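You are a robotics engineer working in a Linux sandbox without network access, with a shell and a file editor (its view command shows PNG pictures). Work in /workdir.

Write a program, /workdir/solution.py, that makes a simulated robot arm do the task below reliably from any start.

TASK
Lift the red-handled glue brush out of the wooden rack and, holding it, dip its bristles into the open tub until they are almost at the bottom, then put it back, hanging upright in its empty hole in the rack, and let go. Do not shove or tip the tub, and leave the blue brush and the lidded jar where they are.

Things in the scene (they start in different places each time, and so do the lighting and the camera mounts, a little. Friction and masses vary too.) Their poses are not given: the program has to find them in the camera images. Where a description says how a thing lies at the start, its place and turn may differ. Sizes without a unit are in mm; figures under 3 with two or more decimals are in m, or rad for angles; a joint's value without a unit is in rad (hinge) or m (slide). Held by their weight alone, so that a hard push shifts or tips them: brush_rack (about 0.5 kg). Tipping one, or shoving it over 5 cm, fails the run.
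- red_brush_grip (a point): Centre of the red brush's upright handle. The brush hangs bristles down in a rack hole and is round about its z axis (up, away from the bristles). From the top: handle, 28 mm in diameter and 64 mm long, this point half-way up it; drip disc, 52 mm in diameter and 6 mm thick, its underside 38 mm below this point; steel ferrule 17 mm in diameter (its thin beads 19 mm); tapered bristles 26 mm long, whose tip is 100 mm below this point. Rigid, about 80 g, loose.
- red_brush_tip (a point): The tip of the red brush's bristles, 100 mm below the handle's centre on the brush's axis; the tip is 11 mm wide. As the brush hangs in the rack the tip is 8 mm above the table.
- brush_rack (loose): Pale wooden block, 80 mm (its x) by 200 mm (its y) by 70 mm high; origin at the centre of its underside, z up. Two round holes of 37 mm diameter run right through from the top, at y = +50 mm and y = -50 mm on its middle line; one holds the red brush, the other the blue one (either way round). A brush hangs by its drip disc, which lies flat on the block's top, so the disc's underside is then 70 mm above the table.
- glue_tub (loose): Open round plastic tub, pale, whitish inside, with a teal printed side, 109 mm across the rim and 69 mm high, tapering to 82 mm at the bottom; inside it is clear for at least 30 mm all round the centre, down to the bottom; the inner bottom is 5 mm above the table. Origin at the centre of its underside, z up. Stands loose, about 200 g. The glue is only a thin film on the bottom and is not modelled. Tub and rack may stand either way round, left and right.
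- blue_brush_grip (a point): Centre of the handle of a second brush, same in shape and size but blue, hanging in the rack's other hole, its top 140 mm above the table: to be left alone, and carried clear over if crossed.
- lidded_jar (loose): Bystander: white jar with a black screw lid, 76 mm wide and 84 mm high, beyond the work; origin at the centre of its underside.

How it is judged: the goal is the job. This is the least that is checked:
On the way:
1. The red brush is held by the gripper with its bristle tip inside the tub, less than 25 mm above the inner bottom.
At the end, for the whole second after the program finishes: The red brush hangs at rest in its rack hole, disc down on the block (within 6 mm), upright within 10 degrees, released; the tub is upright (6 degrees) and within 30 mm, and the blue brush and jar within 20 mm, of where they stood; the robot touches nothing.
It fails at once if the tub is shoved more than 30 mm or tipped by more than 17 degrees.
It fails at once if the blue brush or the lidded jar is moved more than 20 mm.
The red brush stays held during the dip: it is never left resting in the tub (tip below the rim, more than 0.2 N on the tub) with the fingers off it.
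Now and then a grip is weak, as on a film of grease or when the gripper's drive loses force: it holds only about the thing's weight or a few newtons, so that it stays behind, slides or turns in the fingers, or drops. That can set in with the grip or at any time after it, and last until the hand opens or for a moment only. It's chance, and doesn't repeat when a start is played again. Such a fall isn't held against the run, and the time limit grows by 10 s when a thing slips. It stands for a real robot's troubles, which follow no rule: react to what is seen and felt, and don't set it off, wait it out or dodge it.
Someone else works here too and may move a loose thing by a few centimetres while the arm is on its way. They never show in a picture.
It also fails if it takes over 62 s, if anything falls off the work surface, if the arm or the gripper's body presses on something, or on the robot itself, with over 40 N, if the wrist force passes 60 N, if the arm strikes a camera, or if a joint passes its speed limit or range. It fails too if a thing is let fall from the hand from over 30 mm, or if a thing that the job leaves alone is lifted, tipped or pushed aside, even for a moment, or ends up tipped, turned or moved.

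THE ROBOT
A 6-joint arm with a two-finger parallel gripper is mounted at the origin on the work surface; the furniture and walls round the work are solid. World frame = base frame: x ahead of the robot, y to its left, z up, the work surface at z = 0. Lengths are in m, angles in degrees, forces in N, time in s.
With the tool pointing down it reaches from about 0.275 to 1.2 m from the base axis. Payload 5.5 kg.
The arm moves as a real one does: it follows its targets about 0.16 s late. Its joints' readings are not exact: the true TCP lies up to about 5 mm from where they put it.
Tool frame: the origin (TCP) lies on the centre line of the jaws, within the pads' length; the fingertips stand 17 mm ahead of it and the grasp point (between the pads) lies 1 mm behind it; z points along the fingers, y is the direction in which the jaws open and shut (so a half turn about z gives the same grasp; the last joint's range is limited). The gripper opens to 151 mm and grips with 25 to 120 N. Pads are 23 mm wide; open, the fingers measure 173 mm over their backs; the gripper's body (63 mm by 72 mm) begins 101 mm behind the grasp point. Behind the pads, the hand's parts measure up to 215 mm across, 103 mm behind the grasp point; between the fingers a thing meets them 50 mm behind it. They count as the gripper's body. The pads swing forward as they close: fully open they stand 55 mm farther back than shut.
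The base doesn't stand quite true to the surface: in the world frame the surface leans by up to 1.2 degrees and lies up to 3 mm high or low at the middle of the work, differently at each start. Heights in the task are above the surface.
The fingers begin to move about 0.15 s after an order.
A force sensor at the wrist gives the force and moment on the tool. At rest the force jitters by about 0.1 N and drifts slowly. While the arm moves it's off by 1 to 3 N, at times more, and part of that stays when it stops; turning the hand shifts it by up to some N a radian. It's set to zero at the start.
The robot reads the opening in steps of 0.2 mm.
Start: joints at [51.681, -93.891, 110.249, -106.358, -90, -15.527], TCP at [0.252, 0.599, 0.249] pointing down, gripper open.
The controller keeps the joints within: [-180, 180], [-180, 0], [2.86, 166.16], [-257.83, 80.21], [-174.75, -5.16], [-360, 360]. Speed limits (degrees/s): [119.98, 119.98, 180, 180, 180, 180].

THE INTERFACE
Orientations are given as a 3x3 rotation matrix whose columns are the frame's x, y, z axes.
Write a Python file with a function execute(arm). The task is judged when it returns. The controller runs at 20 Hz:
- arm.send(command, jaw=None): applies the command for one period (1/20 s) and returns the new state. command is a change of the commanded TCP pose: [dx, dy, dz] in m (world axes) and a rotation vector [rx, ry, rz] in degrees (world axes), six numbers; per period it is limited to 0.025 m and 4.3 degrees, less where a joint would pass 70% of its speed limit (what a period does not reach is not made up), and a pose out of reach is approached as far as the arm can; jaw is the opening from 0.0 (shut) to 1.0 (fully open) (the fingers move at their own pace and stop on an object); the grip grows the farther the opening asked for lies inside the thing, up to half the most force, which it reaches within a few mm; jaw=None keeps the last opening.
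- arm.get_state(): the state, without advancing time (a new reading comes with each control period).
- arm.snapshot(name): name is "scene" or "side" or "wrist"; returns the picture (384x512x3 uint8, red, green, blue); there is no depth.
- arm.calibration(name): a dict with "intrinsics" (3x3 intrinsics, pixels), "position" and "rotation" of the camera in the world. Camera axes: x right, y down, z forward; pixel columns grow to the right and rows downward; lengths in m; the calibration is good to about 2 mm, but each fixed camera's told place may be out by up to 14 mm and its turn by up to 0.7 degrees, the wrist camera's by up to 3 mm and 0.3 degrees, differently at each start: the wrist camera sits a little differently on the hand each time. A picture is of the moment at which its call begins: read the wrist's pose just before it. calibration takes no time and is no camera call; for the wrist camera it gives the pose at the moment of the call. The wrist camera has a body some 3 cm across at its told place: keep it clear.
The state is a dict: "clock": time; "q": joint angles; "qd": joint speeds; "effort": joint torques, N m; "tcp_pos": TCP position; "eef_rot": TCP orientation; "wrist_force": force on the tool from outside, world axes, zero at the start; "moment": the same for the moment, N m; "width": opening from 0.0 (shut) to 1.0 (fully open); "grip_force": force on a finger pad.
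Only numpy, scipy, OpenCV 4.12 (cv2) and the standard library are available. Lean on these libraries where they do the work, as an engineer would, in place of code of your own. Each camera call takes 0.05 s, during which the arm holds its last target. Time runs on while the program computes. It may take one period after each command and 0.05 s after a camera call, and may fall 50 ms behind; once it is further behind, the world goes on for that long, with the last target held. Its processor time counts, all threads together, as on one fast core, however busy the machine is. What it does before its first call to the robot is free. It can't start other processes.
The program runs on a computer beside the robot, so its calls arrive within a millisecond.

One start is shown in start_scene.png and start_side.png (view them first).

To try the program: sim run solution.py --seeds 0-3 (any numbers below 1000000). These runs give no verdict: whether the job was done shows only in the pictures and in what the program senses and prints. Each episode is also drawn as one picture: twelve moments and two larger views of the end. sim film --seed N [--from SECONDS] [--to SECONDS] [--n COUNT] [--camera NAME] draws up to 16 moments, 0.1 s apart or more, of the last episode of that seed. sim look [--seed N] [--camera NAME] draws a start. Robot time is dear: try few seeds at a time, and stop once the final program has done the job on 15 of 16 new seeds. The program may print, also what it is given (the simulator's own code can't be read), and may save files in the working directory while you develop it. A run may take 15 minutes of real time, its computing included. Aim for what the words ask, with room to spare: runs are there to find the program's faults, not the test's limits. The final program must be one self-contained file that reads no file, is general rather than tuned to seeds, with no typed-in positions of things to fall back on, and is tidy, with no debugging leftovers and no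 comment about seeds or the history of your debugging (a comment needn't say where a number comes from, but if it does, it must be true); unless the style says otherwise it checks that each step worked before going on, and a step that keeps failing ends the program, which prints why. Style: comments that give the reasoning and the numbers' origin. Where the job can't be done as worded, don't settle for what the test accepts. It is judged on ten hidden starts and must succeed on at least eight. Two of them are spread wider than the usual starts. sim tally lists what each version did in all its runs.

```bash
cd /workdir; ls -la; sim --help; nproc; python3 -V
```

View /workdir/start_scene.png

View /workdir/start_side.png

```text
total 548
drwxr-xr-x  3 agent agent   4096 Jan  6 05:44 .
drwxr-xr-x 23 root  root    4096 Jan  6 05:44 ..
drwxr-xr-x  2 agent agent   4096 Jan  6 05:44 pics
-rw-r--r--  1 agent agent 278538 Jan  1  1970 start_scene.png
-rw-r--r--  1 agent agent 262334 Jan  1  1970 start_side.png
usage: sim [-h] {run,look,film,tally} ...

positional arguments:
  {run,look,film,tally}

options:
  -h, --help            show this help message and exit
4
Python 3.13.15
```

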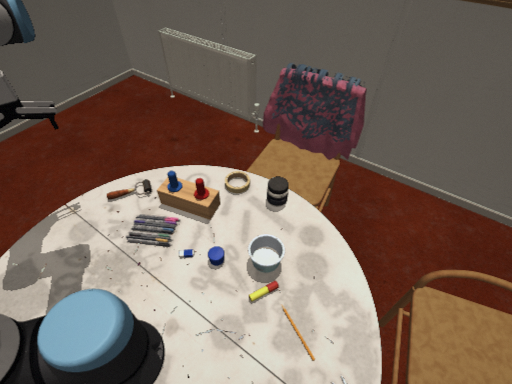

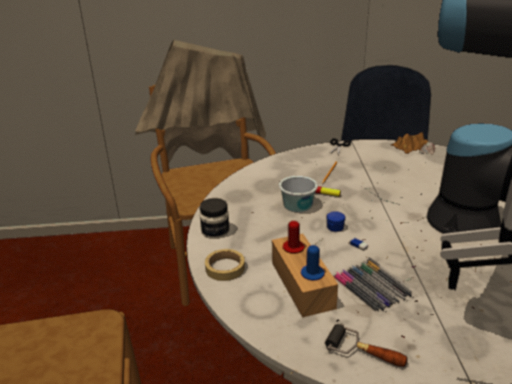

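```bash
cd /workdir; for c in run look film tally; do sim $c --help; done; ls pics; for s in 0 1 2 3 4 5; do sim look --seed $s; done; ls pics
```

```text
usage: sim run [-h] [--seeds SEEDS] [--film] program

positional arguments:
  program

options:
  -h, --help     show this help message and exit
  --seeds SEEDS
  --film
usage: sim look [-h] [--seed SEED] [--camera CAMERA]

options:
  -h, --help       show this help message and exit
  --seed SEED
  --camera CAMERA
usage: sim film [-h] [--seed SEED] [--from START] [--to STOP] [--n N]
                [--camera CAMERA]

options:
  -h, --help       show this help message and exit
  --seed SEED
  --from START
  --to STOP
  --n N
  --camera CAMERA
usage: sim tally [-h] [program]

positional arguments:
  program

options:
  -h, --help  show this help message and exit
picture: /workdir/pics/look_1.png
picture: /workdir/pics/look_2.png
picture: /workdir/pics/look_3.png
picture: /workdir/pics/look_4.png
picture: /workdir/pics/look_5.png
picture: /workdir/pics/look_6.png
look_1.png
look_2.png
look_3.png
look_4.png
look_5.png
look_6.png
```

```bash
cd /workdir; python3 -c "
import cv2,numpy as np
ims=[cv2.imread(f'pics/look_{i}.png') for i in range(1,7)]
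print([i.shape for i in ims])
cv2.imwrite('m.png',np.vstack([np.hstack(ims[0:2]),np.hstack(ims[2:4]),np.hstack(ims[4:6])]))"
```

View /workdir/m.png

```text
[(384, 512, 3), (384, 512, 3), (384, 512, 3), (384, 512, 3), (384, 512, 3), (384, 512, 3)]
```

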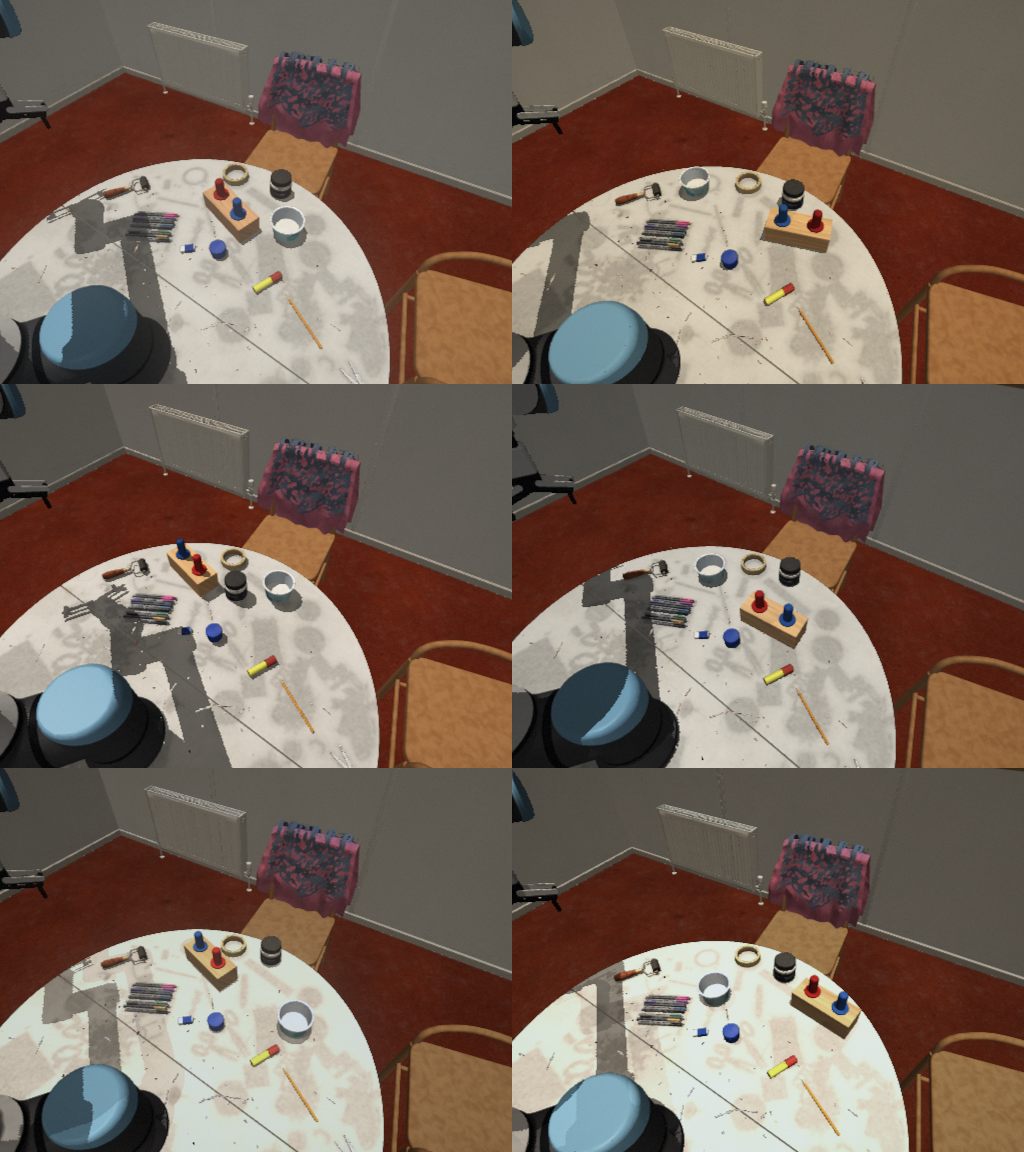

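```bash
cd /workdir; mkdir -p d; cat > p0.py <<'E'
import numpy as np, cv2, pickle
np.set_printoptions(precision=4,suppress=True)
def execute(arm):
    s=arm.get_state(); print(s)
    for n in ['scene','side','wrist']:
        print(n,arm.calibration(n))
        cv2.imwrite(f'/workdir/d/p0_{n}.png',arm.snapshot(n)[:,:,::-1])
    c=arm.calibration('wrist')
    R=np.array(s['eef_rot']); print(R.T@(np.array(c['position'])-s['tcp_pos']), R.T@np.array(c['rotation']))
E
sim run p0.py --seeds 0; ls d pics
```

```text
seed 0: ran (1.45 s)
  peaks (forces smoothed over 0.04 s; joint_speed as a share of its limit): {'wrist_N': 0.05, 'joint_speed': 0.0}
  printed:
    {'clock': 0.0, 'q': array([  51.6807,  -93.8907,  110.2488, -106.3581,  -90.0002,  -15.5275]), 'qd': array([ 0.0872, -0.0738, -0.1646, -0.1194, -0.1337,  0.0185]), 'effort': array([  0.0267, -40.8436, -47.0075,  -4.5434,  -0.0372,   0.022 ]), 'tcp_pos': array([0.2518, 0.5993, 0.249 ]), 'eef_rot': array([[ 0.3874,  0.9219,  0.    ],
           [ 0.9219, -0.3874, -0.    ],
           [-0.    ,  0.    , -1.    ]]), 'wrist_force': array([0., 0., 0.]), 'moment': array([-0.    , -0.0004,  0.0003]), 'grip_force': 0.0, 'width': 0.9994960212201592}
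    scene {'intrinsics': array([[307.7706,   0.    , 256.0804],
           [  0.    , 307.7706, 194.7049],
           [  0.    ,   0.    ,   1.    ]]), 'position': array([ 0.0003, -0.3947,  0.8409]), 'rotation': array([[ 0.5165, -0.6575,  0.5486],
           [-0.8554, -0.367 ,  0.3655],
           [-0.039 , -0.658 , -0.752 ]])}
    side {'intrinsics': array([[522.3324,   0.    , 261.5934],
           [  0.    , 522.3324, 196.6246],
           [  0.    ,   0.    ,   1.    ]]), 'position': array([0.6237, 1.1157, 0.7633]), 'rotation': array([[-0.998 ,  0.0354, -0.0515],
           [ 0.0623,  0.5082, -0.859 ],
           [-0.0042, -0.8605, -0.5094]])}
    wrist {'intrinsics': array([[278.8324,   0.    , 253.444 ],
           [  0.    , 278.8324, 189.5829],
           [  0.    ,   0.    ,   1.    ]]), 'position': array([0.2756, 0.6808, 0.4549]), 'rotation': array([[ 0.9216, -0.3683, -0.1222],
           [-0.388 , -0.874 , -0.2925],
           [ 0.001 ,  0.317 , -0.9484]])}
    [ 0.0844 -0.0096 -0.2059] [[-0.0007 -0.9484 -0.317 ]
     [ 1.     -0.001   0.0007]
     [-0.001  -0.317   0.9484]]
1 run
d:
p0_scene.png
p0_side.png
p0_wrist.png

pics:
look_1.png
look_2.png
look_3.png
look_4.png
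look_5.png
look_6.png
```

```bash
cd /workdir; python3 -c "
import cv2,numpy as np
ims=[cv2.imread(f'd/p0_{i}.png') for i in ['scene','side','wrist']]
cv2.imwrite('m.png',np.hstack(ims))"
```

View /workdir/m.png

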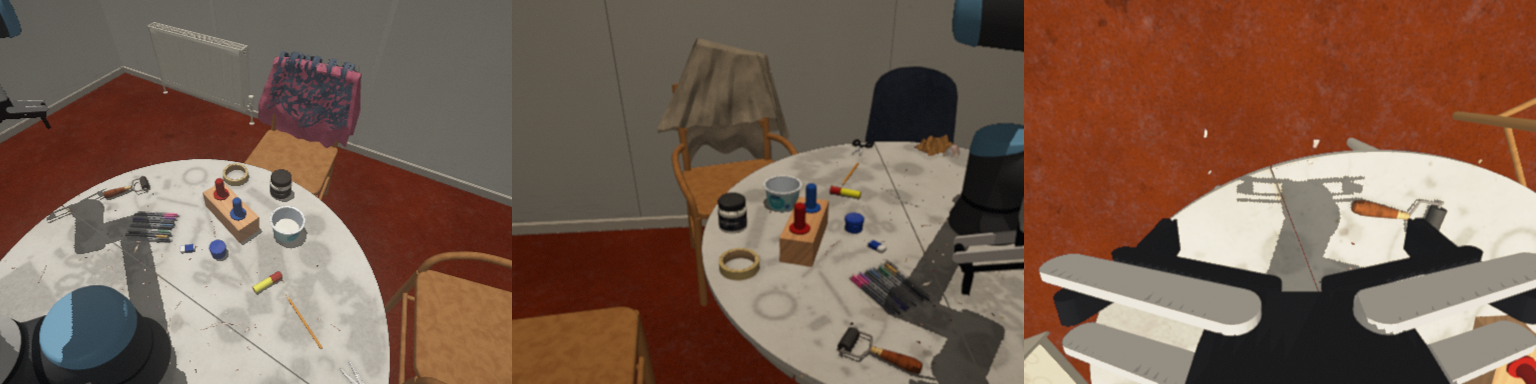

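```bash
cd /workdir; cat > p1.py <<'E'
import numpy as np, cv2, pickle, time, os
from scipy.spatial.transform import Rotation as Rot
np.set_printoptions(precision=4,suppress=True)
def down(yaw):
    c,s=np.cos(np.radians(yaw)),np.sin(np.radians(yaw))
    return np.array([[c,s,0],[s,-c,0],[0,0,-1.]])
def move(arm,p,R,T,jaw=None,log=None):
    s=arm.get_state(); d=np.r_[np.array(p)-s['tcp_pos'],Rot.from_matrix(R@s['eef_rot'].T).as_rotvec(degrees=True)]
    n=int(T*20); u=np.linspace(0,1,n+1); u=u**3*(10-15*u+6*u*u)
    for k in np.diff(u): log.append(arm.send(d*k,jaw))
    for k in range(8): log.append(arm.send(np.zeros(6),jaw))
def execute(arm):
    D=[];log=[]
    def shot(n):
        c=arm.calibration(n); s=arm.get_state(); D.append((n,c,arm.snapshot(n),s))
    shot('scene');shot('side')
    move(arm,[0.58,0.12,0.30],down(90),2.4,0.5,log); shot('wrist');shot('scene');shot('side')
    move(arm,[0.58,0.15,0.20],down(90),0.8,0.5,log); shot('wrist')
    move(arm,[0.58,-0.08,0.20],down(90),1.0,0.5,log); shot('wrist')
    print(log[-1])
    pickle.dump((D,log),open(f'/workdir/d/p1_{time.time_ns()}.pkl','wb'))
E
sim run p1.py --seeds 0-5 | grep -v '^ *\[' | cut -c1-400; ls d
```

```text
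seed 0: ran (7.05 s)
  peaks (forces smoothed over 0.04 s; joint_speed as a share of its limit): {'wrist_N': 2.14, 'joint_speed': 0.4}
  printed:
    {'clock': 5.7, 'q': array([ -25.1366,  -98.8485,  119.7775, -110.9297,  -89.9993, -115.1335]), 'qd': array([ 0.0407, -0.1325, -0.1415,  0.0737, -0.0732,  0.1158]), 'effort': array([ -0.339 , -30.2653, -46.0931,  -4.5548,   0.0437,   0.0529]), 'tcp_pos': array([ 0.58  , -0.0799,  0.2   ]), 'eef_rot': array([[ 0.0001,  1.    ,  0.    ],
seed 1: ran (7.05 s)
  peaks (forces smoothed over 0.04 s; joint_speed as a share of its limit): {'wrist_N': 2.15, 'joint_speed': 0.4}
  printed:
    {'clock': 5.7, 'q': array([ -25.1373,  -98.8487,  119.7775, -110.9294,  -89.9993, -115.1336]), 'qd': array([-0.2915, -0.1788,  0.1269, -0.0893,  0.1209, -0.1054]), 'effort': array([ -0.1001, -29.3667, -46.3374,  -4.5292,   0.0698,  -0.006 ]), 'tcp_pos': array([ 0.58  , -0.0799,  0.2   ]), 'eef_rot': array([[ 0.0001,  1.    ,  0.    ],
seed 2: ran (7.05 s)
  peaks (forces smoothed over 0.04 s; joint_speed as a share of its limit): {'wrist_N': 2.16, 'joint_speed': 0.4}
  printed:
    {'clock': 5.7, 'q': array([ -25.1371,  -98.8489,  119.7777, -110.9295,  -89.9994, -115.1334]), 'qd': array([ 0.0147,  0.0489, -0.0527, -0.0543,  0.2299, -0.1083]), 'effort': array([ -0.4733, -30.4104, -46.1389,  -4.5019,  -0.0006,   0.0859]), 'tcp_pos': array([ 0.58  , -0.0799,  0.2   ]), 'eef_rot': array([[ 0.0001,  1.    ,  0.    ],
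seed 3: ran (7.05 s)
  peaks (forces smoothed over 0.04 s; joint_speed as a share of its limit): {'wrist_N': 2.17, 'joint_speed': 0.4}
  printed:
    {'clock': 5.7, 'q': array([ -25.1365,  -98.8489,  119.7777, -110.9296,  -89.9993, -115.1338]), 'qd': array([-0.0146, -0.0057,  0.2126, -0.0598,  0.1008, -0.0958]), 'effort': array([  0.2068, -31.8472, -45.7454,  -4.4311,  -0.003 ,  -0.0015]), 'tcp_pos': array([ 0.58  , -0.0799,  0.2   ]), 'eef_rot': array([[ 0.,  1.,  0.],
seed 4: ran (7.05 s)
  peaks (forces smoothed over 0.04 s; joint_speed as a share of its limit): {'wrist_N': 2.14, 'joint_speed': 0.4}
  printed:
    {'clock': 5.7, 'q': array([ -25.1365,  -98.8494,  119.7775, -110.9293,  -89.9994, -115.1335]), 'qd': array([ 0.008 , -0.1261,  0.1054,  0.0231,  0.2262,  0.0321]), 'effort': array([  0.0203, -29.9123, -46.1974,  -4.5736,   0.0296,  -0.0092]), 'tcp_pos': array([ 0.58  , -0.0799,  0.2   ]), 'eef_rot': array([[ 0.0001,  1.    ,  0.    ],
seed 5: ran (7.05 s)
  peaks (forces smoothed over 0.04 s; joint_speed as a share of its limit): {'wrist_N': 2.15, 'joint_speed': 0.4}
  printed:
    {'clock': 5.7, 'q': array([ -25.1371,  -98.8492,  119.7776, -110.9292,  -89.9996, -115.1337]), 'qd': array([-0.1203, -0.0222, -0.0578,  0.1508,  0.04  , -0.2   ]), 'effort': array([ -0.6312, -29.9696, -46.0865,  -4.5553,  -0.0305,  -0.0649]), 'tcp_pos': array([ 0.58  , -0.0799,  0.2   ]), 'eef_rot': array([[ 0.0001,  1.    ,  0.    ],
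seed 0 drawn, picture: /workdir/pics/film_7_0.png
seed 1 drawn, picture: /workdir/pics/film_7_1.png
seed 2 drawn, picture: /workdir/pics/film_7_2.png
seed 3 drawn, picture: /workdir/pics/film_7_3.png
seed 4 drawn, picture: /workdir/pics/film_7_4.png
seed 5 drawn, picture: /workdir/pics/film_7_5.png
6 run
p0_scene.png
p0_side.png
p0_wrist.png
p1_1799214433168441776.pkl
p1_1799214433476875312.pkl
p1_1799214434079258357.pkl
p1_1799214434408701896.pkl
p1_1799214449759548018.pkl
p1_1799214450127421732.pkl
```

```bash
cd /workdir; cat > v.py <<'E'
import cv2,numpy as np,pickle,glob
rows=[]
for f in sorted(glob.glob('d/p1_*.pkl')):
    D,log=pickle.load(open(f,'rb'))
    rows.append(np.hstack([D[i][2][:,:,::-1] for i in (1,2,5,6)]))
cv2.imwrite('m.png',np.vstack(rows[:3]));cv2.imwrite('m2.png',np.vstack(rows[3:]))
E
python3 v.py
```

View /workdir/m.png

View /workdir/m2.png

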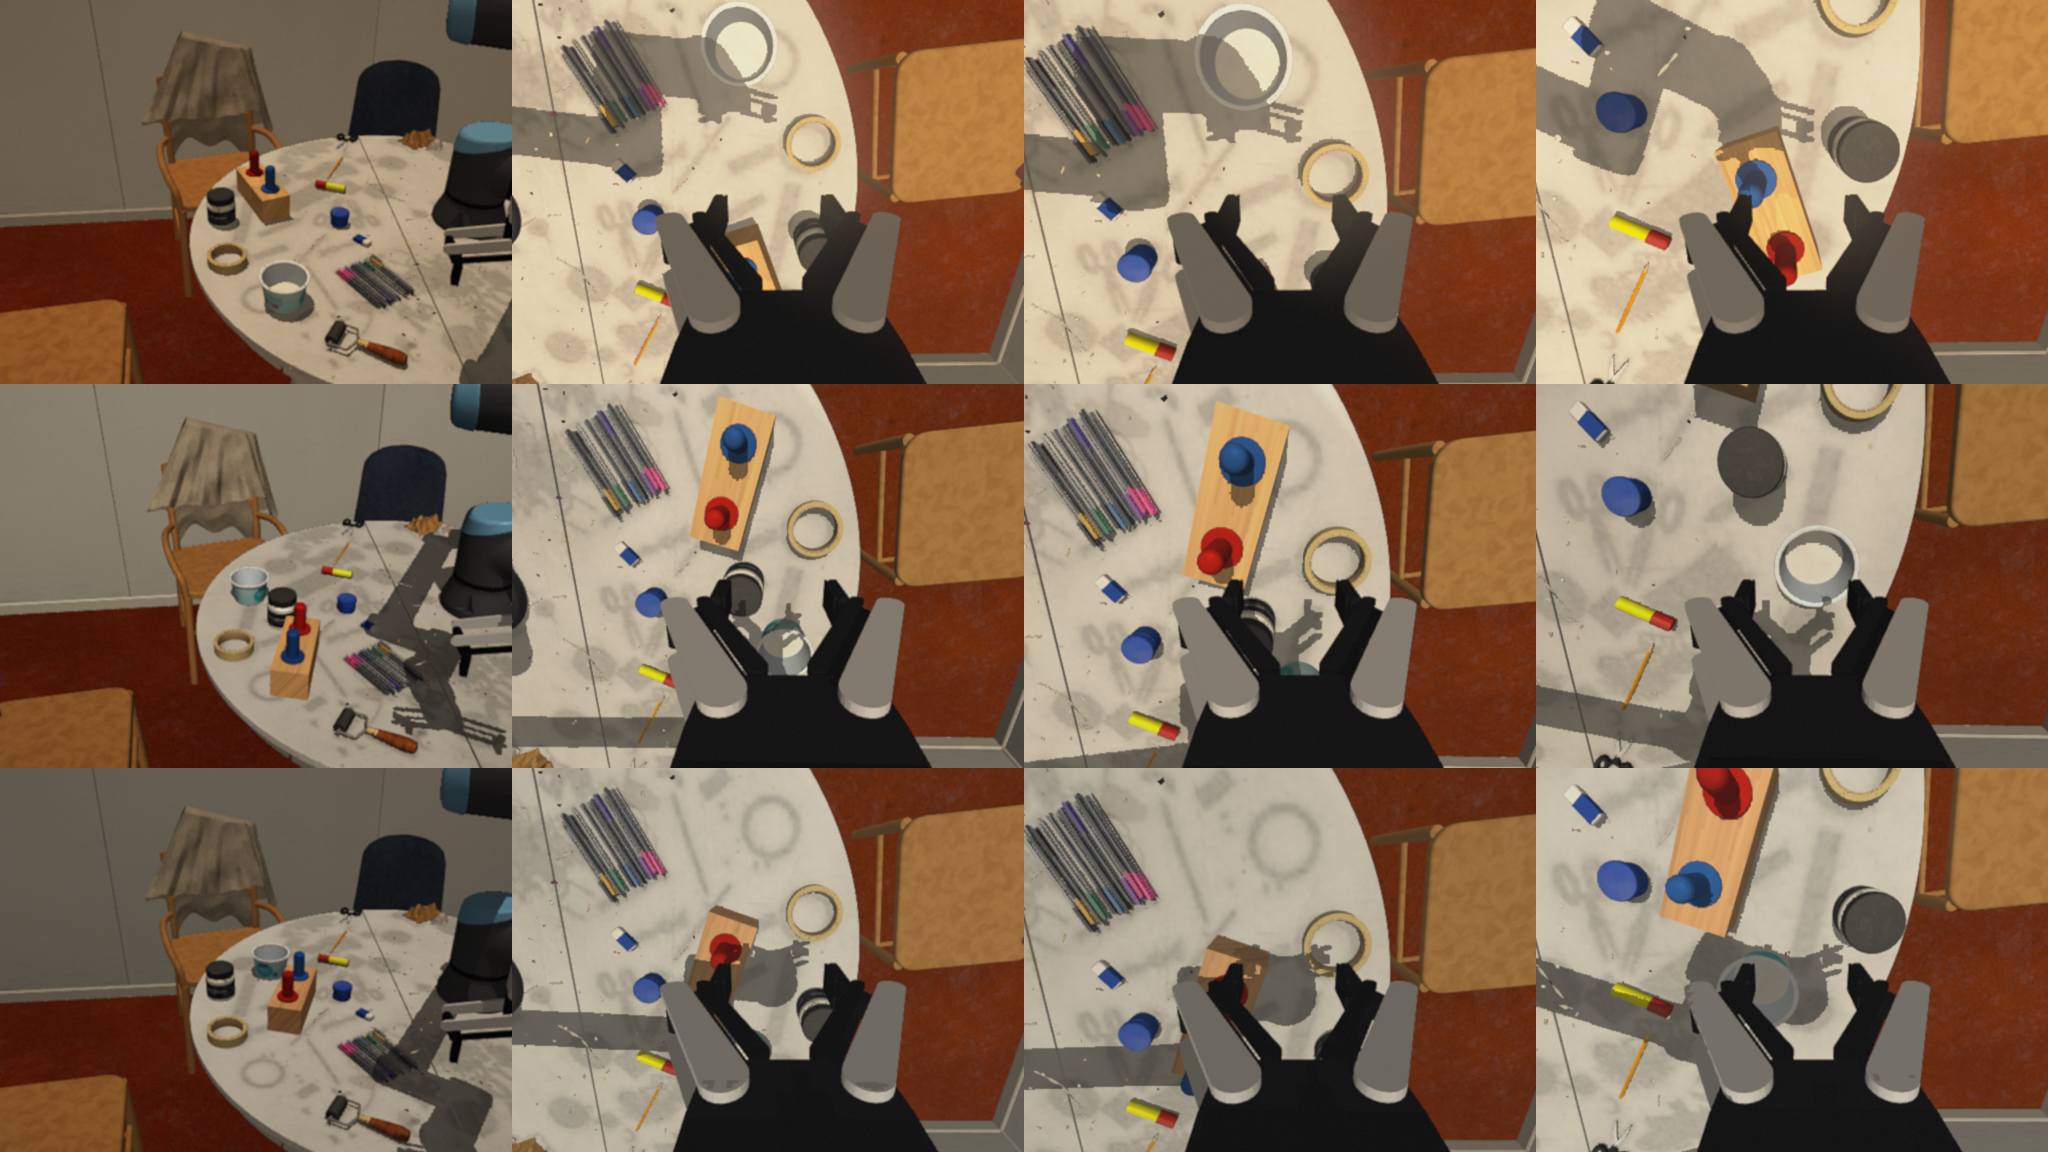

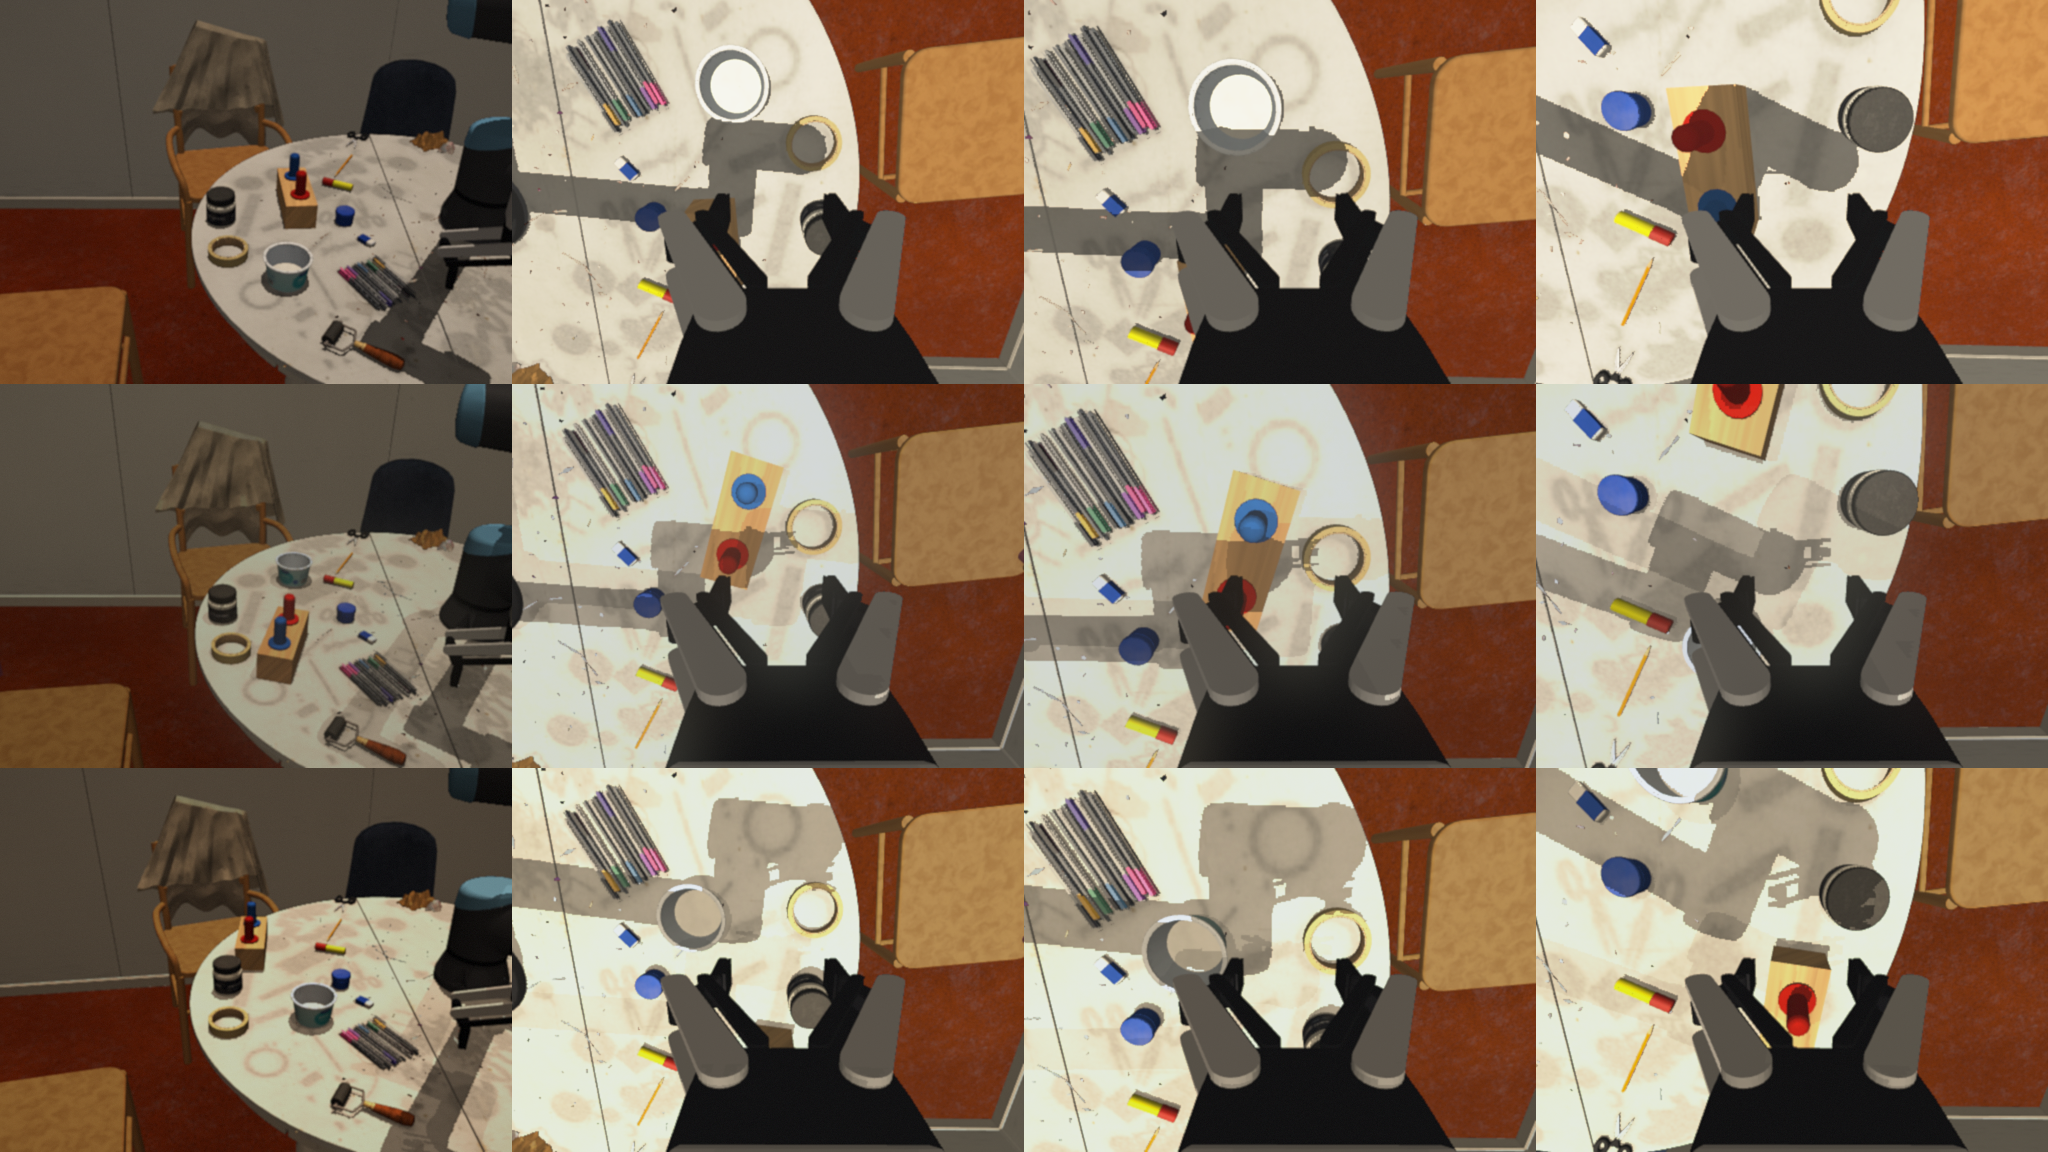

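```bash
cd /workdir; cat > v.py <<'E'
import cv2,numpy as np,pickle,glob
F=[pickle.load(open(f,'rb'))[0] for f in sorted(glob.glob('d/p1_*.pkl'))]
def crop(i,k,x,y,r=60,z=4):
    im=cv2.copyMakeBorder(F[i][k][2][:,:,::-1],r,r,r,r,0); return cv2.resize(im[y:y+2*r,x:x+2*r],None,fx=z,fy=z,interpolation=cv2.INTER_NEAREST)
a=np.hstack([crop(0,5,220,58),crop(1,6,280,182),crop(2,6,222,225),crop(5,5,160,180)])
b=np.hstack([crop(1,5,200,160),crop(3,6,165,135),crop(4,5,228,140),crop(5,6,260,230)])
c=np.hstack([crop(0,1,280,280),crop(2,1,280,210),crop(5,1,250,165),crop(2,0,260,215)])
cv2.imwrite('m.png',np.vstack([a,b,c]))
rows=[]
for D in F:
    r=[]
    for k in (0,1,6):
        im=D[k][2]; h=cv2.cvtColor(im,cv2.COLOR_RGB2HSV_FULL); H=h[...,0]*360./256; S=h[...,1]/255.
        o=(im[:,:,::-1]*0.4).astype(np.uint8)
        o[((H<7)|(H>345))&(S>.55)&(h[...,2]>35)]=(0,0,255)
        o[(H>195)&(H<222)&(S>.45)&(h[...,2]>35)]=(255,100,0)
        o[(H>150)&(H<195)&(S>.2)&(h[...,2]>25)]=(0,255,0)
        o[(H>18)&(H<50)&(S>.33)&(h[...,2]>25)]=(0,160,160)
        r.append(o[130:,:] if k<2 else o[:254])
    rows.append(np.hstack(r))
cv2.imwrite('m2.png',np.vstack(rows))
E
python3 v.py
```

View /workdir/m.png

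View /workdir/m2.png

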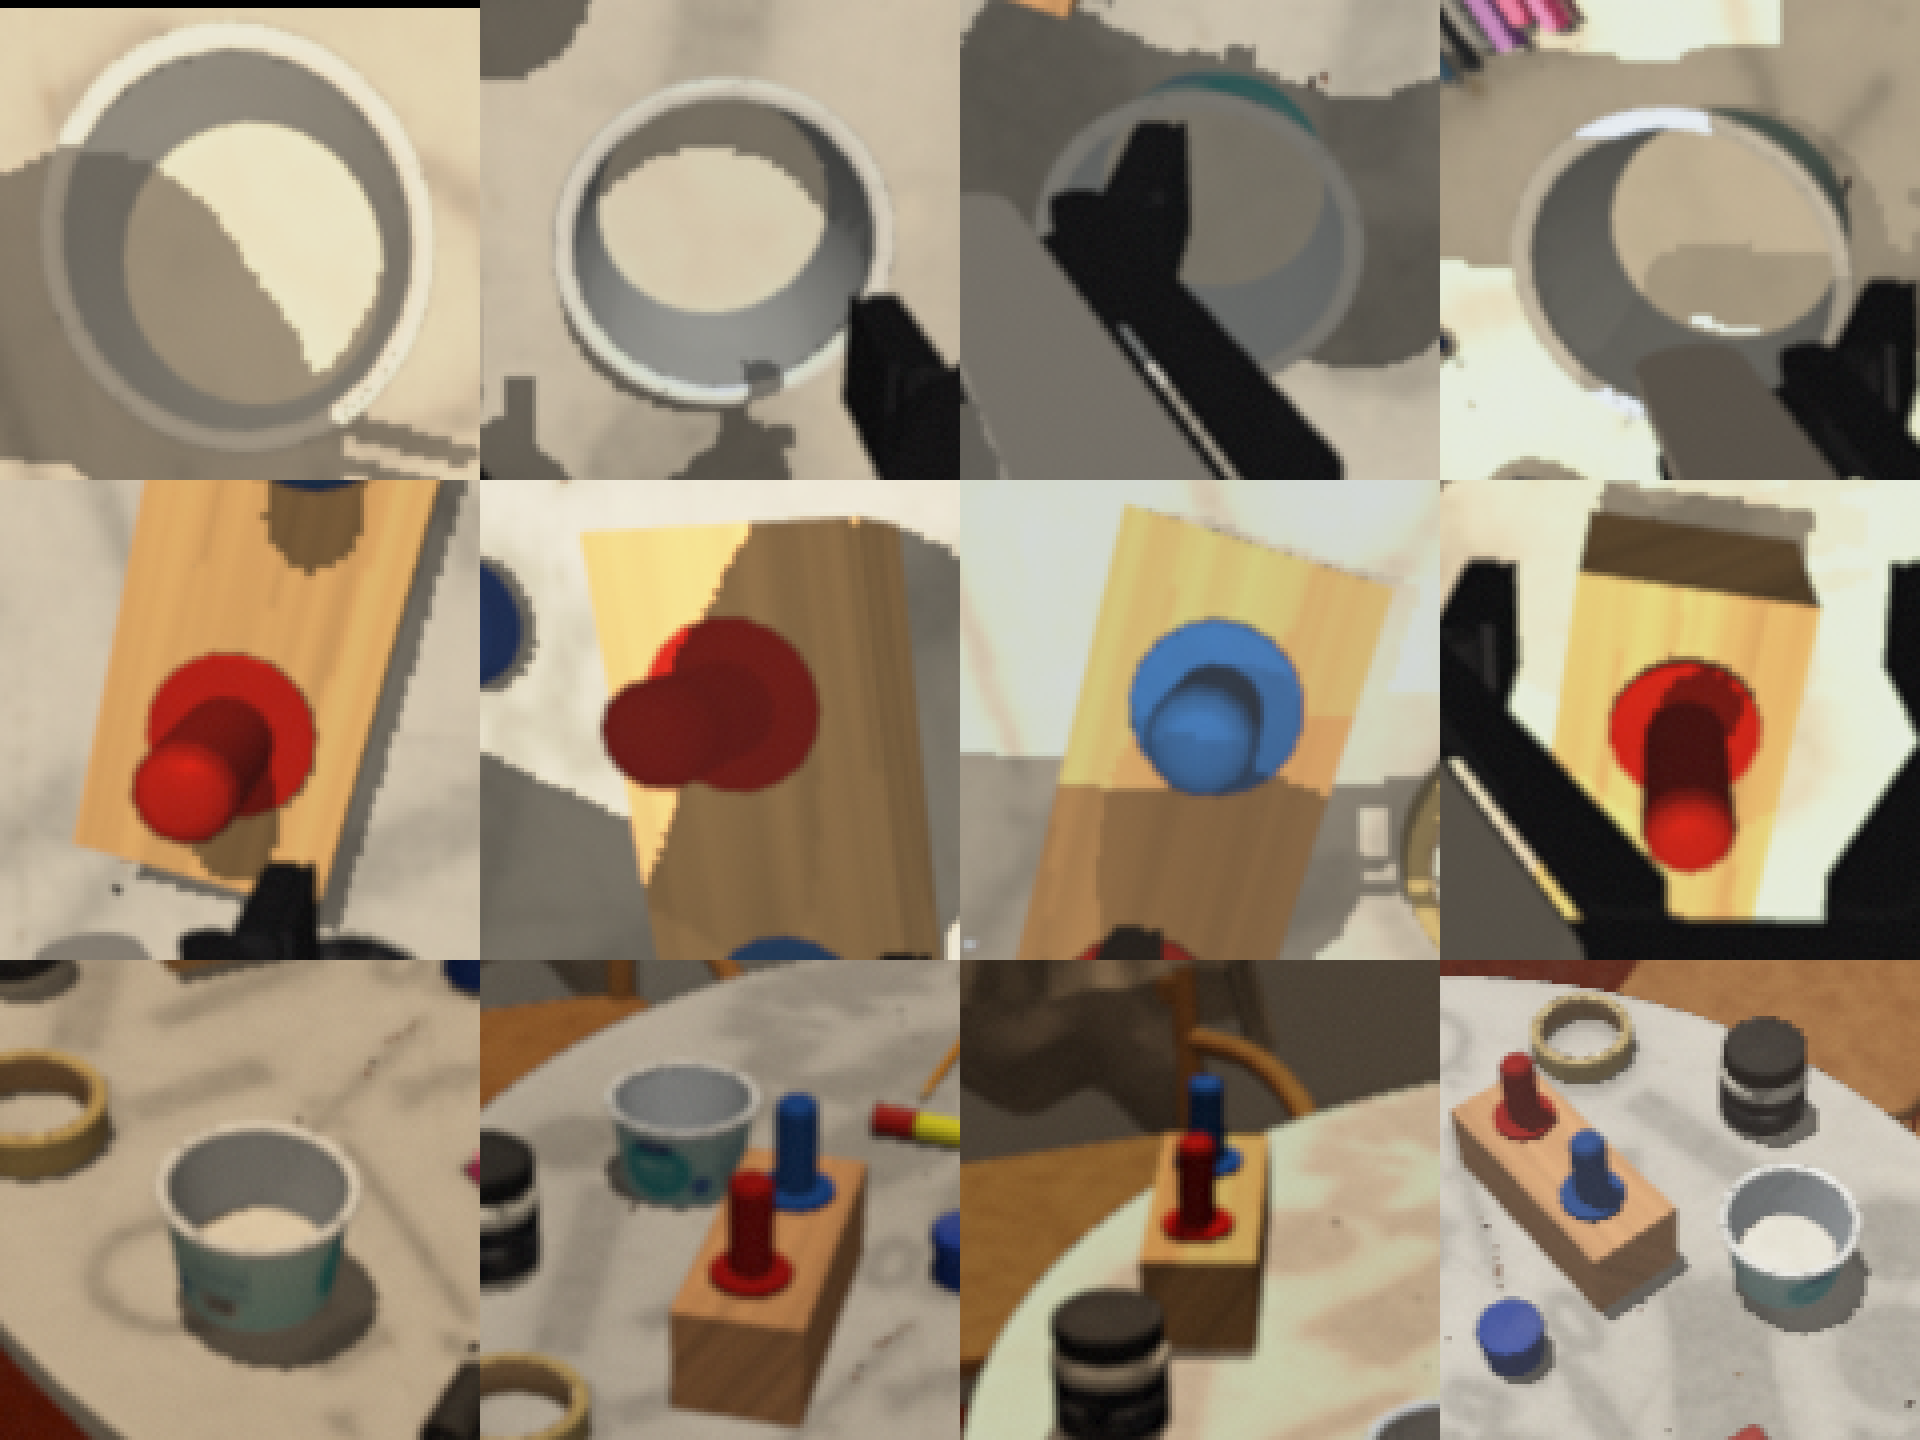

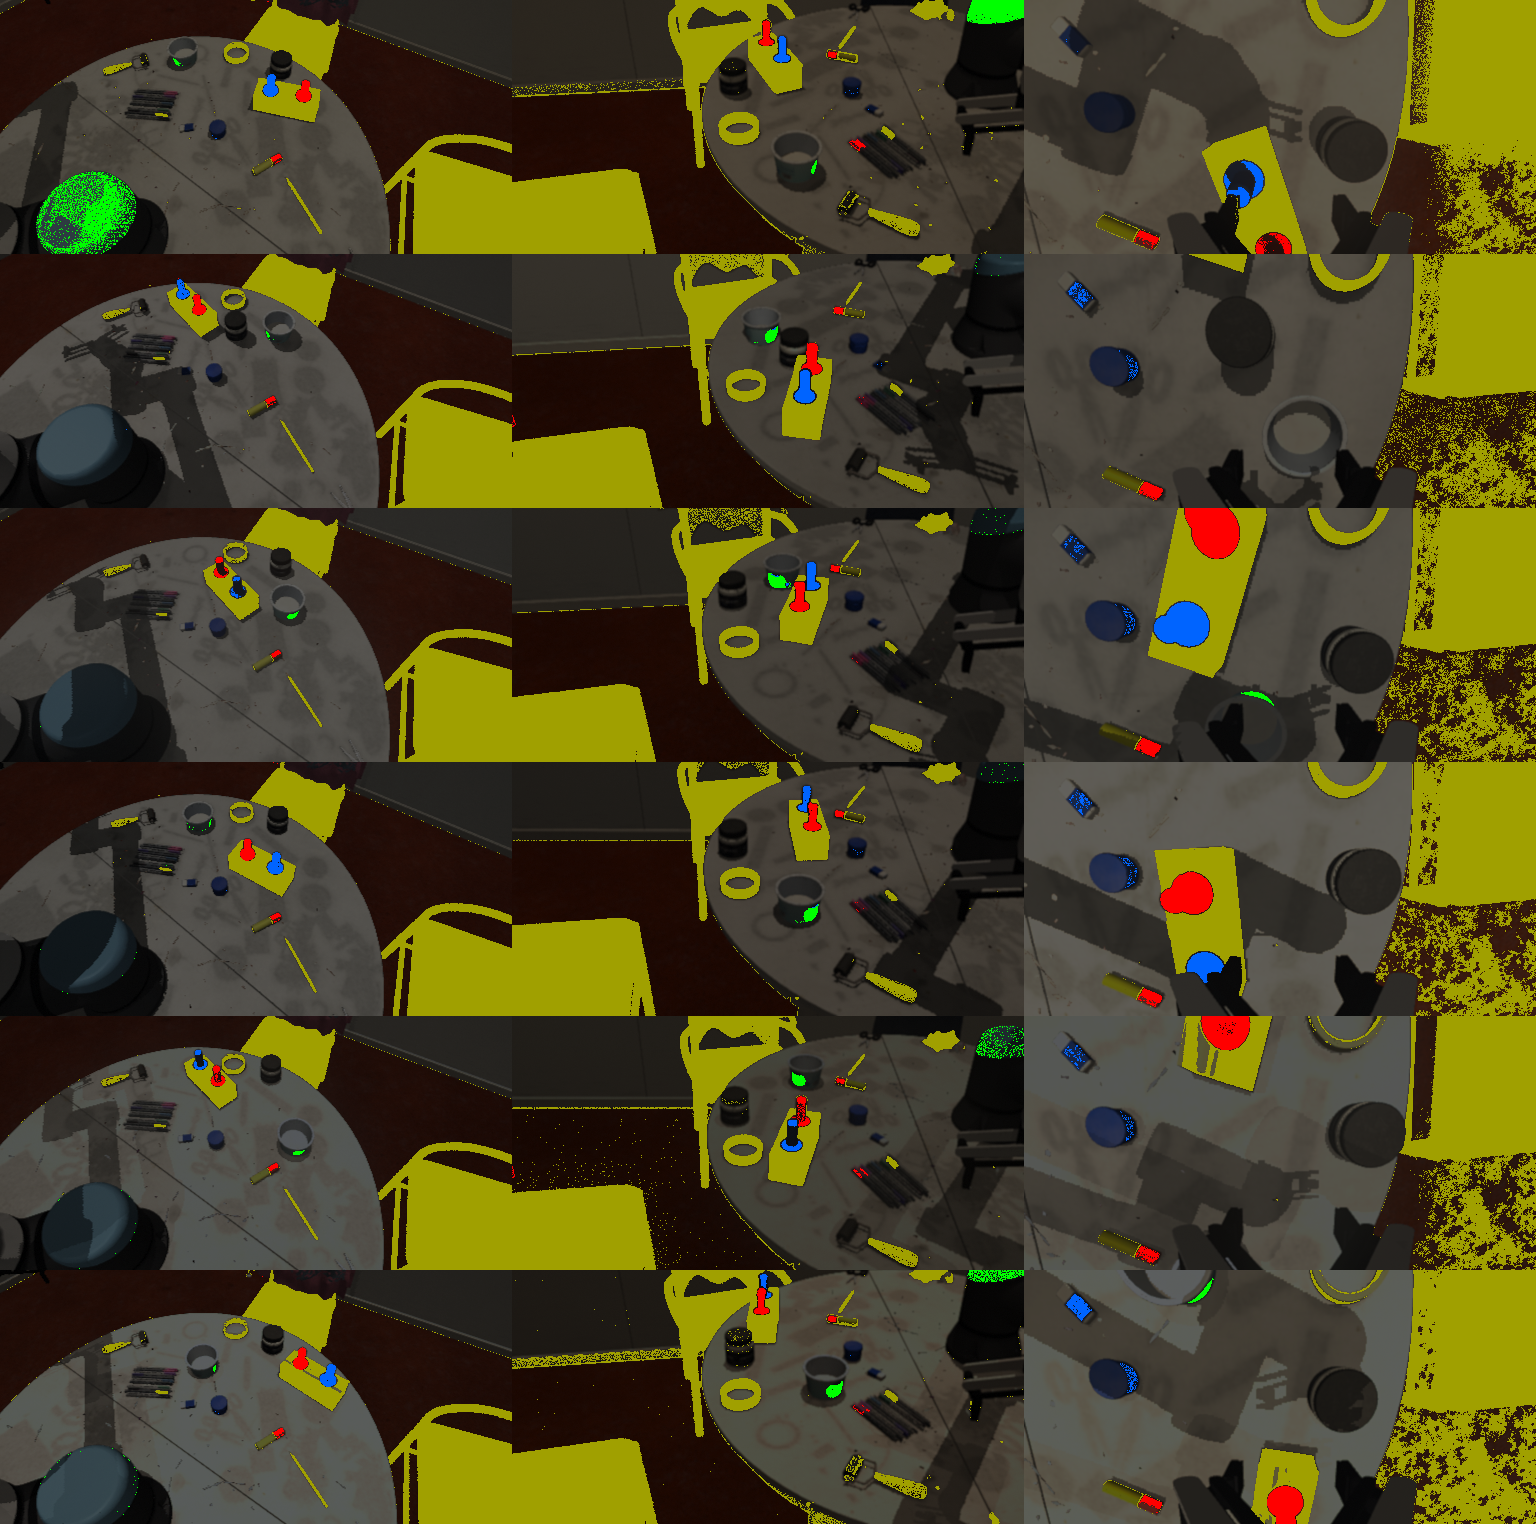

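```bash
cd /workdir; cat > v.py <<'E'
import cv2,numpy as np,pickle,glob
F=[pickle.load(open(f,'rb'))[0] for f in sorted(glob.glob('d/p1_*.pkl'))]
np.set_printoptions(linewidth=200)
def pr(i,k,x,y0,y1,st=3):
    im=F[i][k][2]; h=cv2.cvtColor(im.astype(np.float32)/255,cv2.COLOR_RGB2HSV)
    print(i,k,' '.join(f'{tuple(int(v) for v in im[y,x])}h{h[y,x,0]:.0f}s{h[y,x,1]:.2f}' for y in range(y0,y1,st)))
pr(0,6,249,225,290,5);pr(0,6,218,150,205,5);pr(2,0,220,176,200,2);pr(2,0,237,195,220,2);pr(4,1,289,208,240,3);pr(4,1,280,232,265,3)
for i in range(6): pr(i,5,450,260,290,10); pr(i,0,380,200,230,10)
for i in range(6): print(F[i][2][1]['intrinsics'].ravel()[[0,2,5]], F[i][2][1]['position'], F[i][0][1]['position'],F[i][1][1]['position'])
D,log=pickle.load(open(sorted(glob.glob('d/p1_*.pkl'))[0],'rb'))
for s in log[::3]: print(round(s['clock'],2),s['tcp_pos'].round(4),s['wrist_force'].round(2),round(s['width'],3))
E
python3 v.py
```

```text
0 6 (241, 205, 117)h43s0.51 (193, 145, 85)h33s0.56 (171, 47, 32)h6s0.81 (109, 39, 30)h7s0.72 (87, 34, 25)h9s0.71 (87, 32, 26)h6s0.70 (86, 30, 23)h7s0.73 (87, 30, 23)h7s0.74 (96, 31, 23)h7s0.76 (162, 38, 27)h5s0.83 (172, 38, 26)h5s0.85 (46, 25, 23)h5s0.50 (38, 23, 21)h7s0.45
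0 6 (240, 198, 115)h40s0.52 (240, 198, 115)h40s0.52 (92, 97, 120)h229s0.23 (67, 74, 94)h224s0.29 (65, 70, 87)h226s0.25 (61, 63, 75)h231s0.19 (61, 62, 76)h236s0.20 (63, 73, 96)h222s0.34 (71, 100, 142)h215s0.50 (73, 110, 157)h214s0.54 (72, 107, 154)h214s0.53
2 0 (205, 199, 187)h40s0.09 (168, 99, 90)h7s0.46 (155, 52, 49)h2s0.68 (139, 52, 47)h3s0.66 (87, 43, 39)h5s0.55 (82, 45, 42)h4s0.49 (80, 42, 38)h6s0.52 (81, 44, 40)h6s0.51 (79, 41, 37)h6s0.53 (81, 45, 42)h5s0.48 (81, 43, 39)h6s0.52 (160, 56, 50)h3s0.69
2 0 (210, 196, 177)h35s0.16 (128, 122, 133)h273s0.08 (64, 89, 144)h221s0.56 (66, 92, 148)h221s0.55 (56, 71, 110)h223s0.49 (50, 55, 76)h228s0.34 (48, 53, 71)h227s0.32 (49, 55, 73)h225s0.33 (49, 56, 74)h223s0.34 (51, 57, 77)h226s0.34 (52, 59, 76)h223s0.32 (64, 89, 141)h221s0.55 (58, 76, 113)h220s0.49
4 1 (153, 132, 110)h31s0.28 (159, 36, 29)h3s0.82 (155, 33, 25)h4s0.84 (87, 28, 23)h5s0.74 (79, 31, 25)h7s0.68 (75, 28, 22)h7s0.71 (73, 28, 22)h7s0.70 (74, 28, 22)h7s0.70 (73, 29, 22)h8s0.70 (83, 27, 23)h4s0.72 (165, 35, 28)h3s0.83
4 1 (91, 54, 83)h313s0.41 (42, 73, 115)h215s0.63 (40, 63, 99)h217s0.60 (35, 43, 55)h216s0.36 (35, 40, 54)h224s0.35 (34, 40, 53)h221s0.36 (31, 38, 50)h218s0.38 (31, 38, 49)h217s0.37 (33, 38, 50)h222s0.34 (34, 38, 49)h224s0.31 (39, 66, 105)h215s0.63
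0 5 (126, 52, 19)h19s0.85 (126, 54, 24)h18s0.81 (128, 52, 18)h19s0.86
0 0 (91, 33, 19)h12s0.79 (88, 33, 18)h13s0.80 (90, 28, 14)h11s0.84
1 5 (116, 46, 12)h20s0.90 (109, 46, 18)h18s0.83 (112, 47, 19)h18s0.83
1 0 (87, 31, 17)h12s0.80 (96, 32, 18)h11s0.81 (96, 36, 20)h13s0.79
2 5 (103, 43, 16)h19s0.84 (107, 50, 28)h17s0.74 (106, 44, 17)h18s0.84
2 0 (95, 40, 26)h12s0.73 (94, 34, 21)h11s0.78 (92, 36, 23)h11s0.75
3 5 (121, 50, 20)h18s0.83 (133, 54, 16)h19s0.88 (130, 58, 30)h17s0.77
3 0 (83, 30, 17)h12s0.80 (87, 38, 24)h13s0.72 (86, 31, 18)h11s0.79
4 5 (102, 44, 16)h20s0.84 (109, 51, 29)h16s0.73 (110, 49, 22)h18s0.80
4 0 (77, 34, 21)h14s0.73 (80, 32, 18)h14s0.77 (81, 33, 21)h12s0.74
5 5 (114, 50, 18)h20s0.84 (123, 67, 46)h16s0.63 (118, 53, 22)h19s0.81
5 0 (81, 31, 16)h14s0.80 (83, 32, 18)h13s0.78 (87, 33, 20)h12s0.77
[278.83238169 253.44400843 189.58288633] [0.57036781 0.20441605 0.50591523] [ 0.03356971 -0.36369694  0.84634038] [0.6539711  1.1291501  0.76944002]
[278.83238169 253.44400843 189.58288633] [0.57036688 0.20441397 0.50592206] [-0.01018808 -0.39083436  0.8350787 ] [0.64576157 1.11740758 0.78417576]
[278.83238169 253.44400843 189.58288633] [0.57036933 0.20441658 0.50591497] [ 2.90702513e-04 -3.94722029e-01  8.40868450e-01] [0.62365493 1.11571689 0.76332455]
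[278.83238169 253.44400843 189.58288633] [0.57036717 0.20441537 0.50591659] [-0.01174183 -0.37054518  0.83199665] [0.6075625  1.12486838 0.77203193]
[278.83238169 253.44400843 189.58288633] [0.57036506 0.20441992 0.50591753] [ 0.02081292 -0.3542497   0.87662517] [0.63893074 1.12954801 0.77113009]
[278.83238169 253.44400843 189.58288633] [0.57036899 0.20441475 0.50591533] [ 0.01102419 -0.36700121  0.83350485] [0.6480425  1.10406602 0.78095624]
0.15 [0.2518 0.5993 0.249 ] [0.01 0.01 0.01] 0.999
0.3 [0.252  0.5989 0.2491] [-0.19  0.49  0.08] 0.971
0.45 [0.2542 0.5957 0.2494] [-0.62  1.03  0.14] 0.842
0.6 [0.2612 0.5856 0.2504] [-0.38  1.32 -0.31] 0.663
0.75 [0.2747 0.5661 0.2525] [-0.27  1.68 -1.74] 0.502
0.9 [0.2954 0.5362 0.2558] [-0.54  1.58  0.04] 0.5
1.05 [0.323  0.4965 0.2601] [-1.5   0.68  1.04] 0.5
1.2 [0.3561 0.4488 0.2652] [-0.16  0.73 -0.68] 0.5
1.35 [0.3927 0.3958 0.2709] [-0.18  0.55  0.55] 0.5
1.5 [0.4307 0.3406 0.2767] [ 0.17  0.26 -0.35] 0.5
1.65 [0.4677 0.2865 0.2825] [-0.38  1.66 -0.54] 0.5
1.8 [0.5014 0.2368 0.2877] [-0.29  0.83  1.28] 0.5
1.95 [0.5301 0.1943 0.2922] [ 2.    0.41 -0.54] 0.5
2.1 [0.5524 0.1612 0.2957] [ 0.86 -0.18 -0.19] 0.5
2.25 [0.5676 0.1385 0.298 ] [ 1.98  0.23 -0.36] 0.5
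2.4 [0.576  0.1259 0.2994] [ 1.04 -0.36  0.59] 0.5
2.55 [0.5792 0.1211 0.2999] [ 0.37  0.35 -0.21] 0.5
2.7 [0.5799 0.1202 0.3   ] [ 0.23  0.51 -0.01] 0.5
2.85 [0.58 0.12 0.3 ] [ 0.26  0.7  -0.13] 0.5
3.15 [0.58 0.12 0.3 ] [0.2  0.67 0.05] 0.5
3.3 [0.5802 0.1211 0.2964] [0.11 0.11 1.03] 0.5
3.45 [0.5805 0.1263 0.2791] [0.34 0.26 1.95] 0.5
3.6 [0.5805 0.1354 0.2488] [ 0.43  0.13 -1.21] 0.5
3.75 [0.5801 0.1441 0.2193] [ 1.6   1.11 -1.39] 0.5
3.9 [0.5797 0.1487 0.2039] [-0.19  0.8  -1.07] 0.5
4.05 [0.5799 0.1498 0.2005] [ 0.15  0.78 -0.16] 0.5
4.2 [0.58   0.15   0.2001] [ 0.25  0.52 -0.18] 0.5
4.4 [0.58   0.1499 0.2   ] [ 0.18  0.79 -0.04] 0.5
4.55 [0.58   0.1452 0.2   ] [1.17 2.54 0.44] 0.5
4.7 [0.5802 0.121  0.2   ] [ 1.14  1.6  -0.89] 0.5
4.85 [0.5807 0.0728 0.2   ] [1.01 1.63 0.41] 0.5
5.0 [0.5811 0.0127 0.2   ] [-0.63 -0.96  0.91] 0.5
5.15 [ 0.5808 -0.0398  0.2   ] [ 0.38 -2.05  0.52] 0.5
5.3 [ 0.5803 -0.0698  0.2   ] [-0.07 -1.89  0.44] 0.5
5.45 [ 0.5801 -0.0785  0.2   ] [ 0.26 -0.29  0.02] 0.5
5.6 [ 0.58   -0.0798  0.2   ] [ 0.12  0.54 -0.03] 0.5
```

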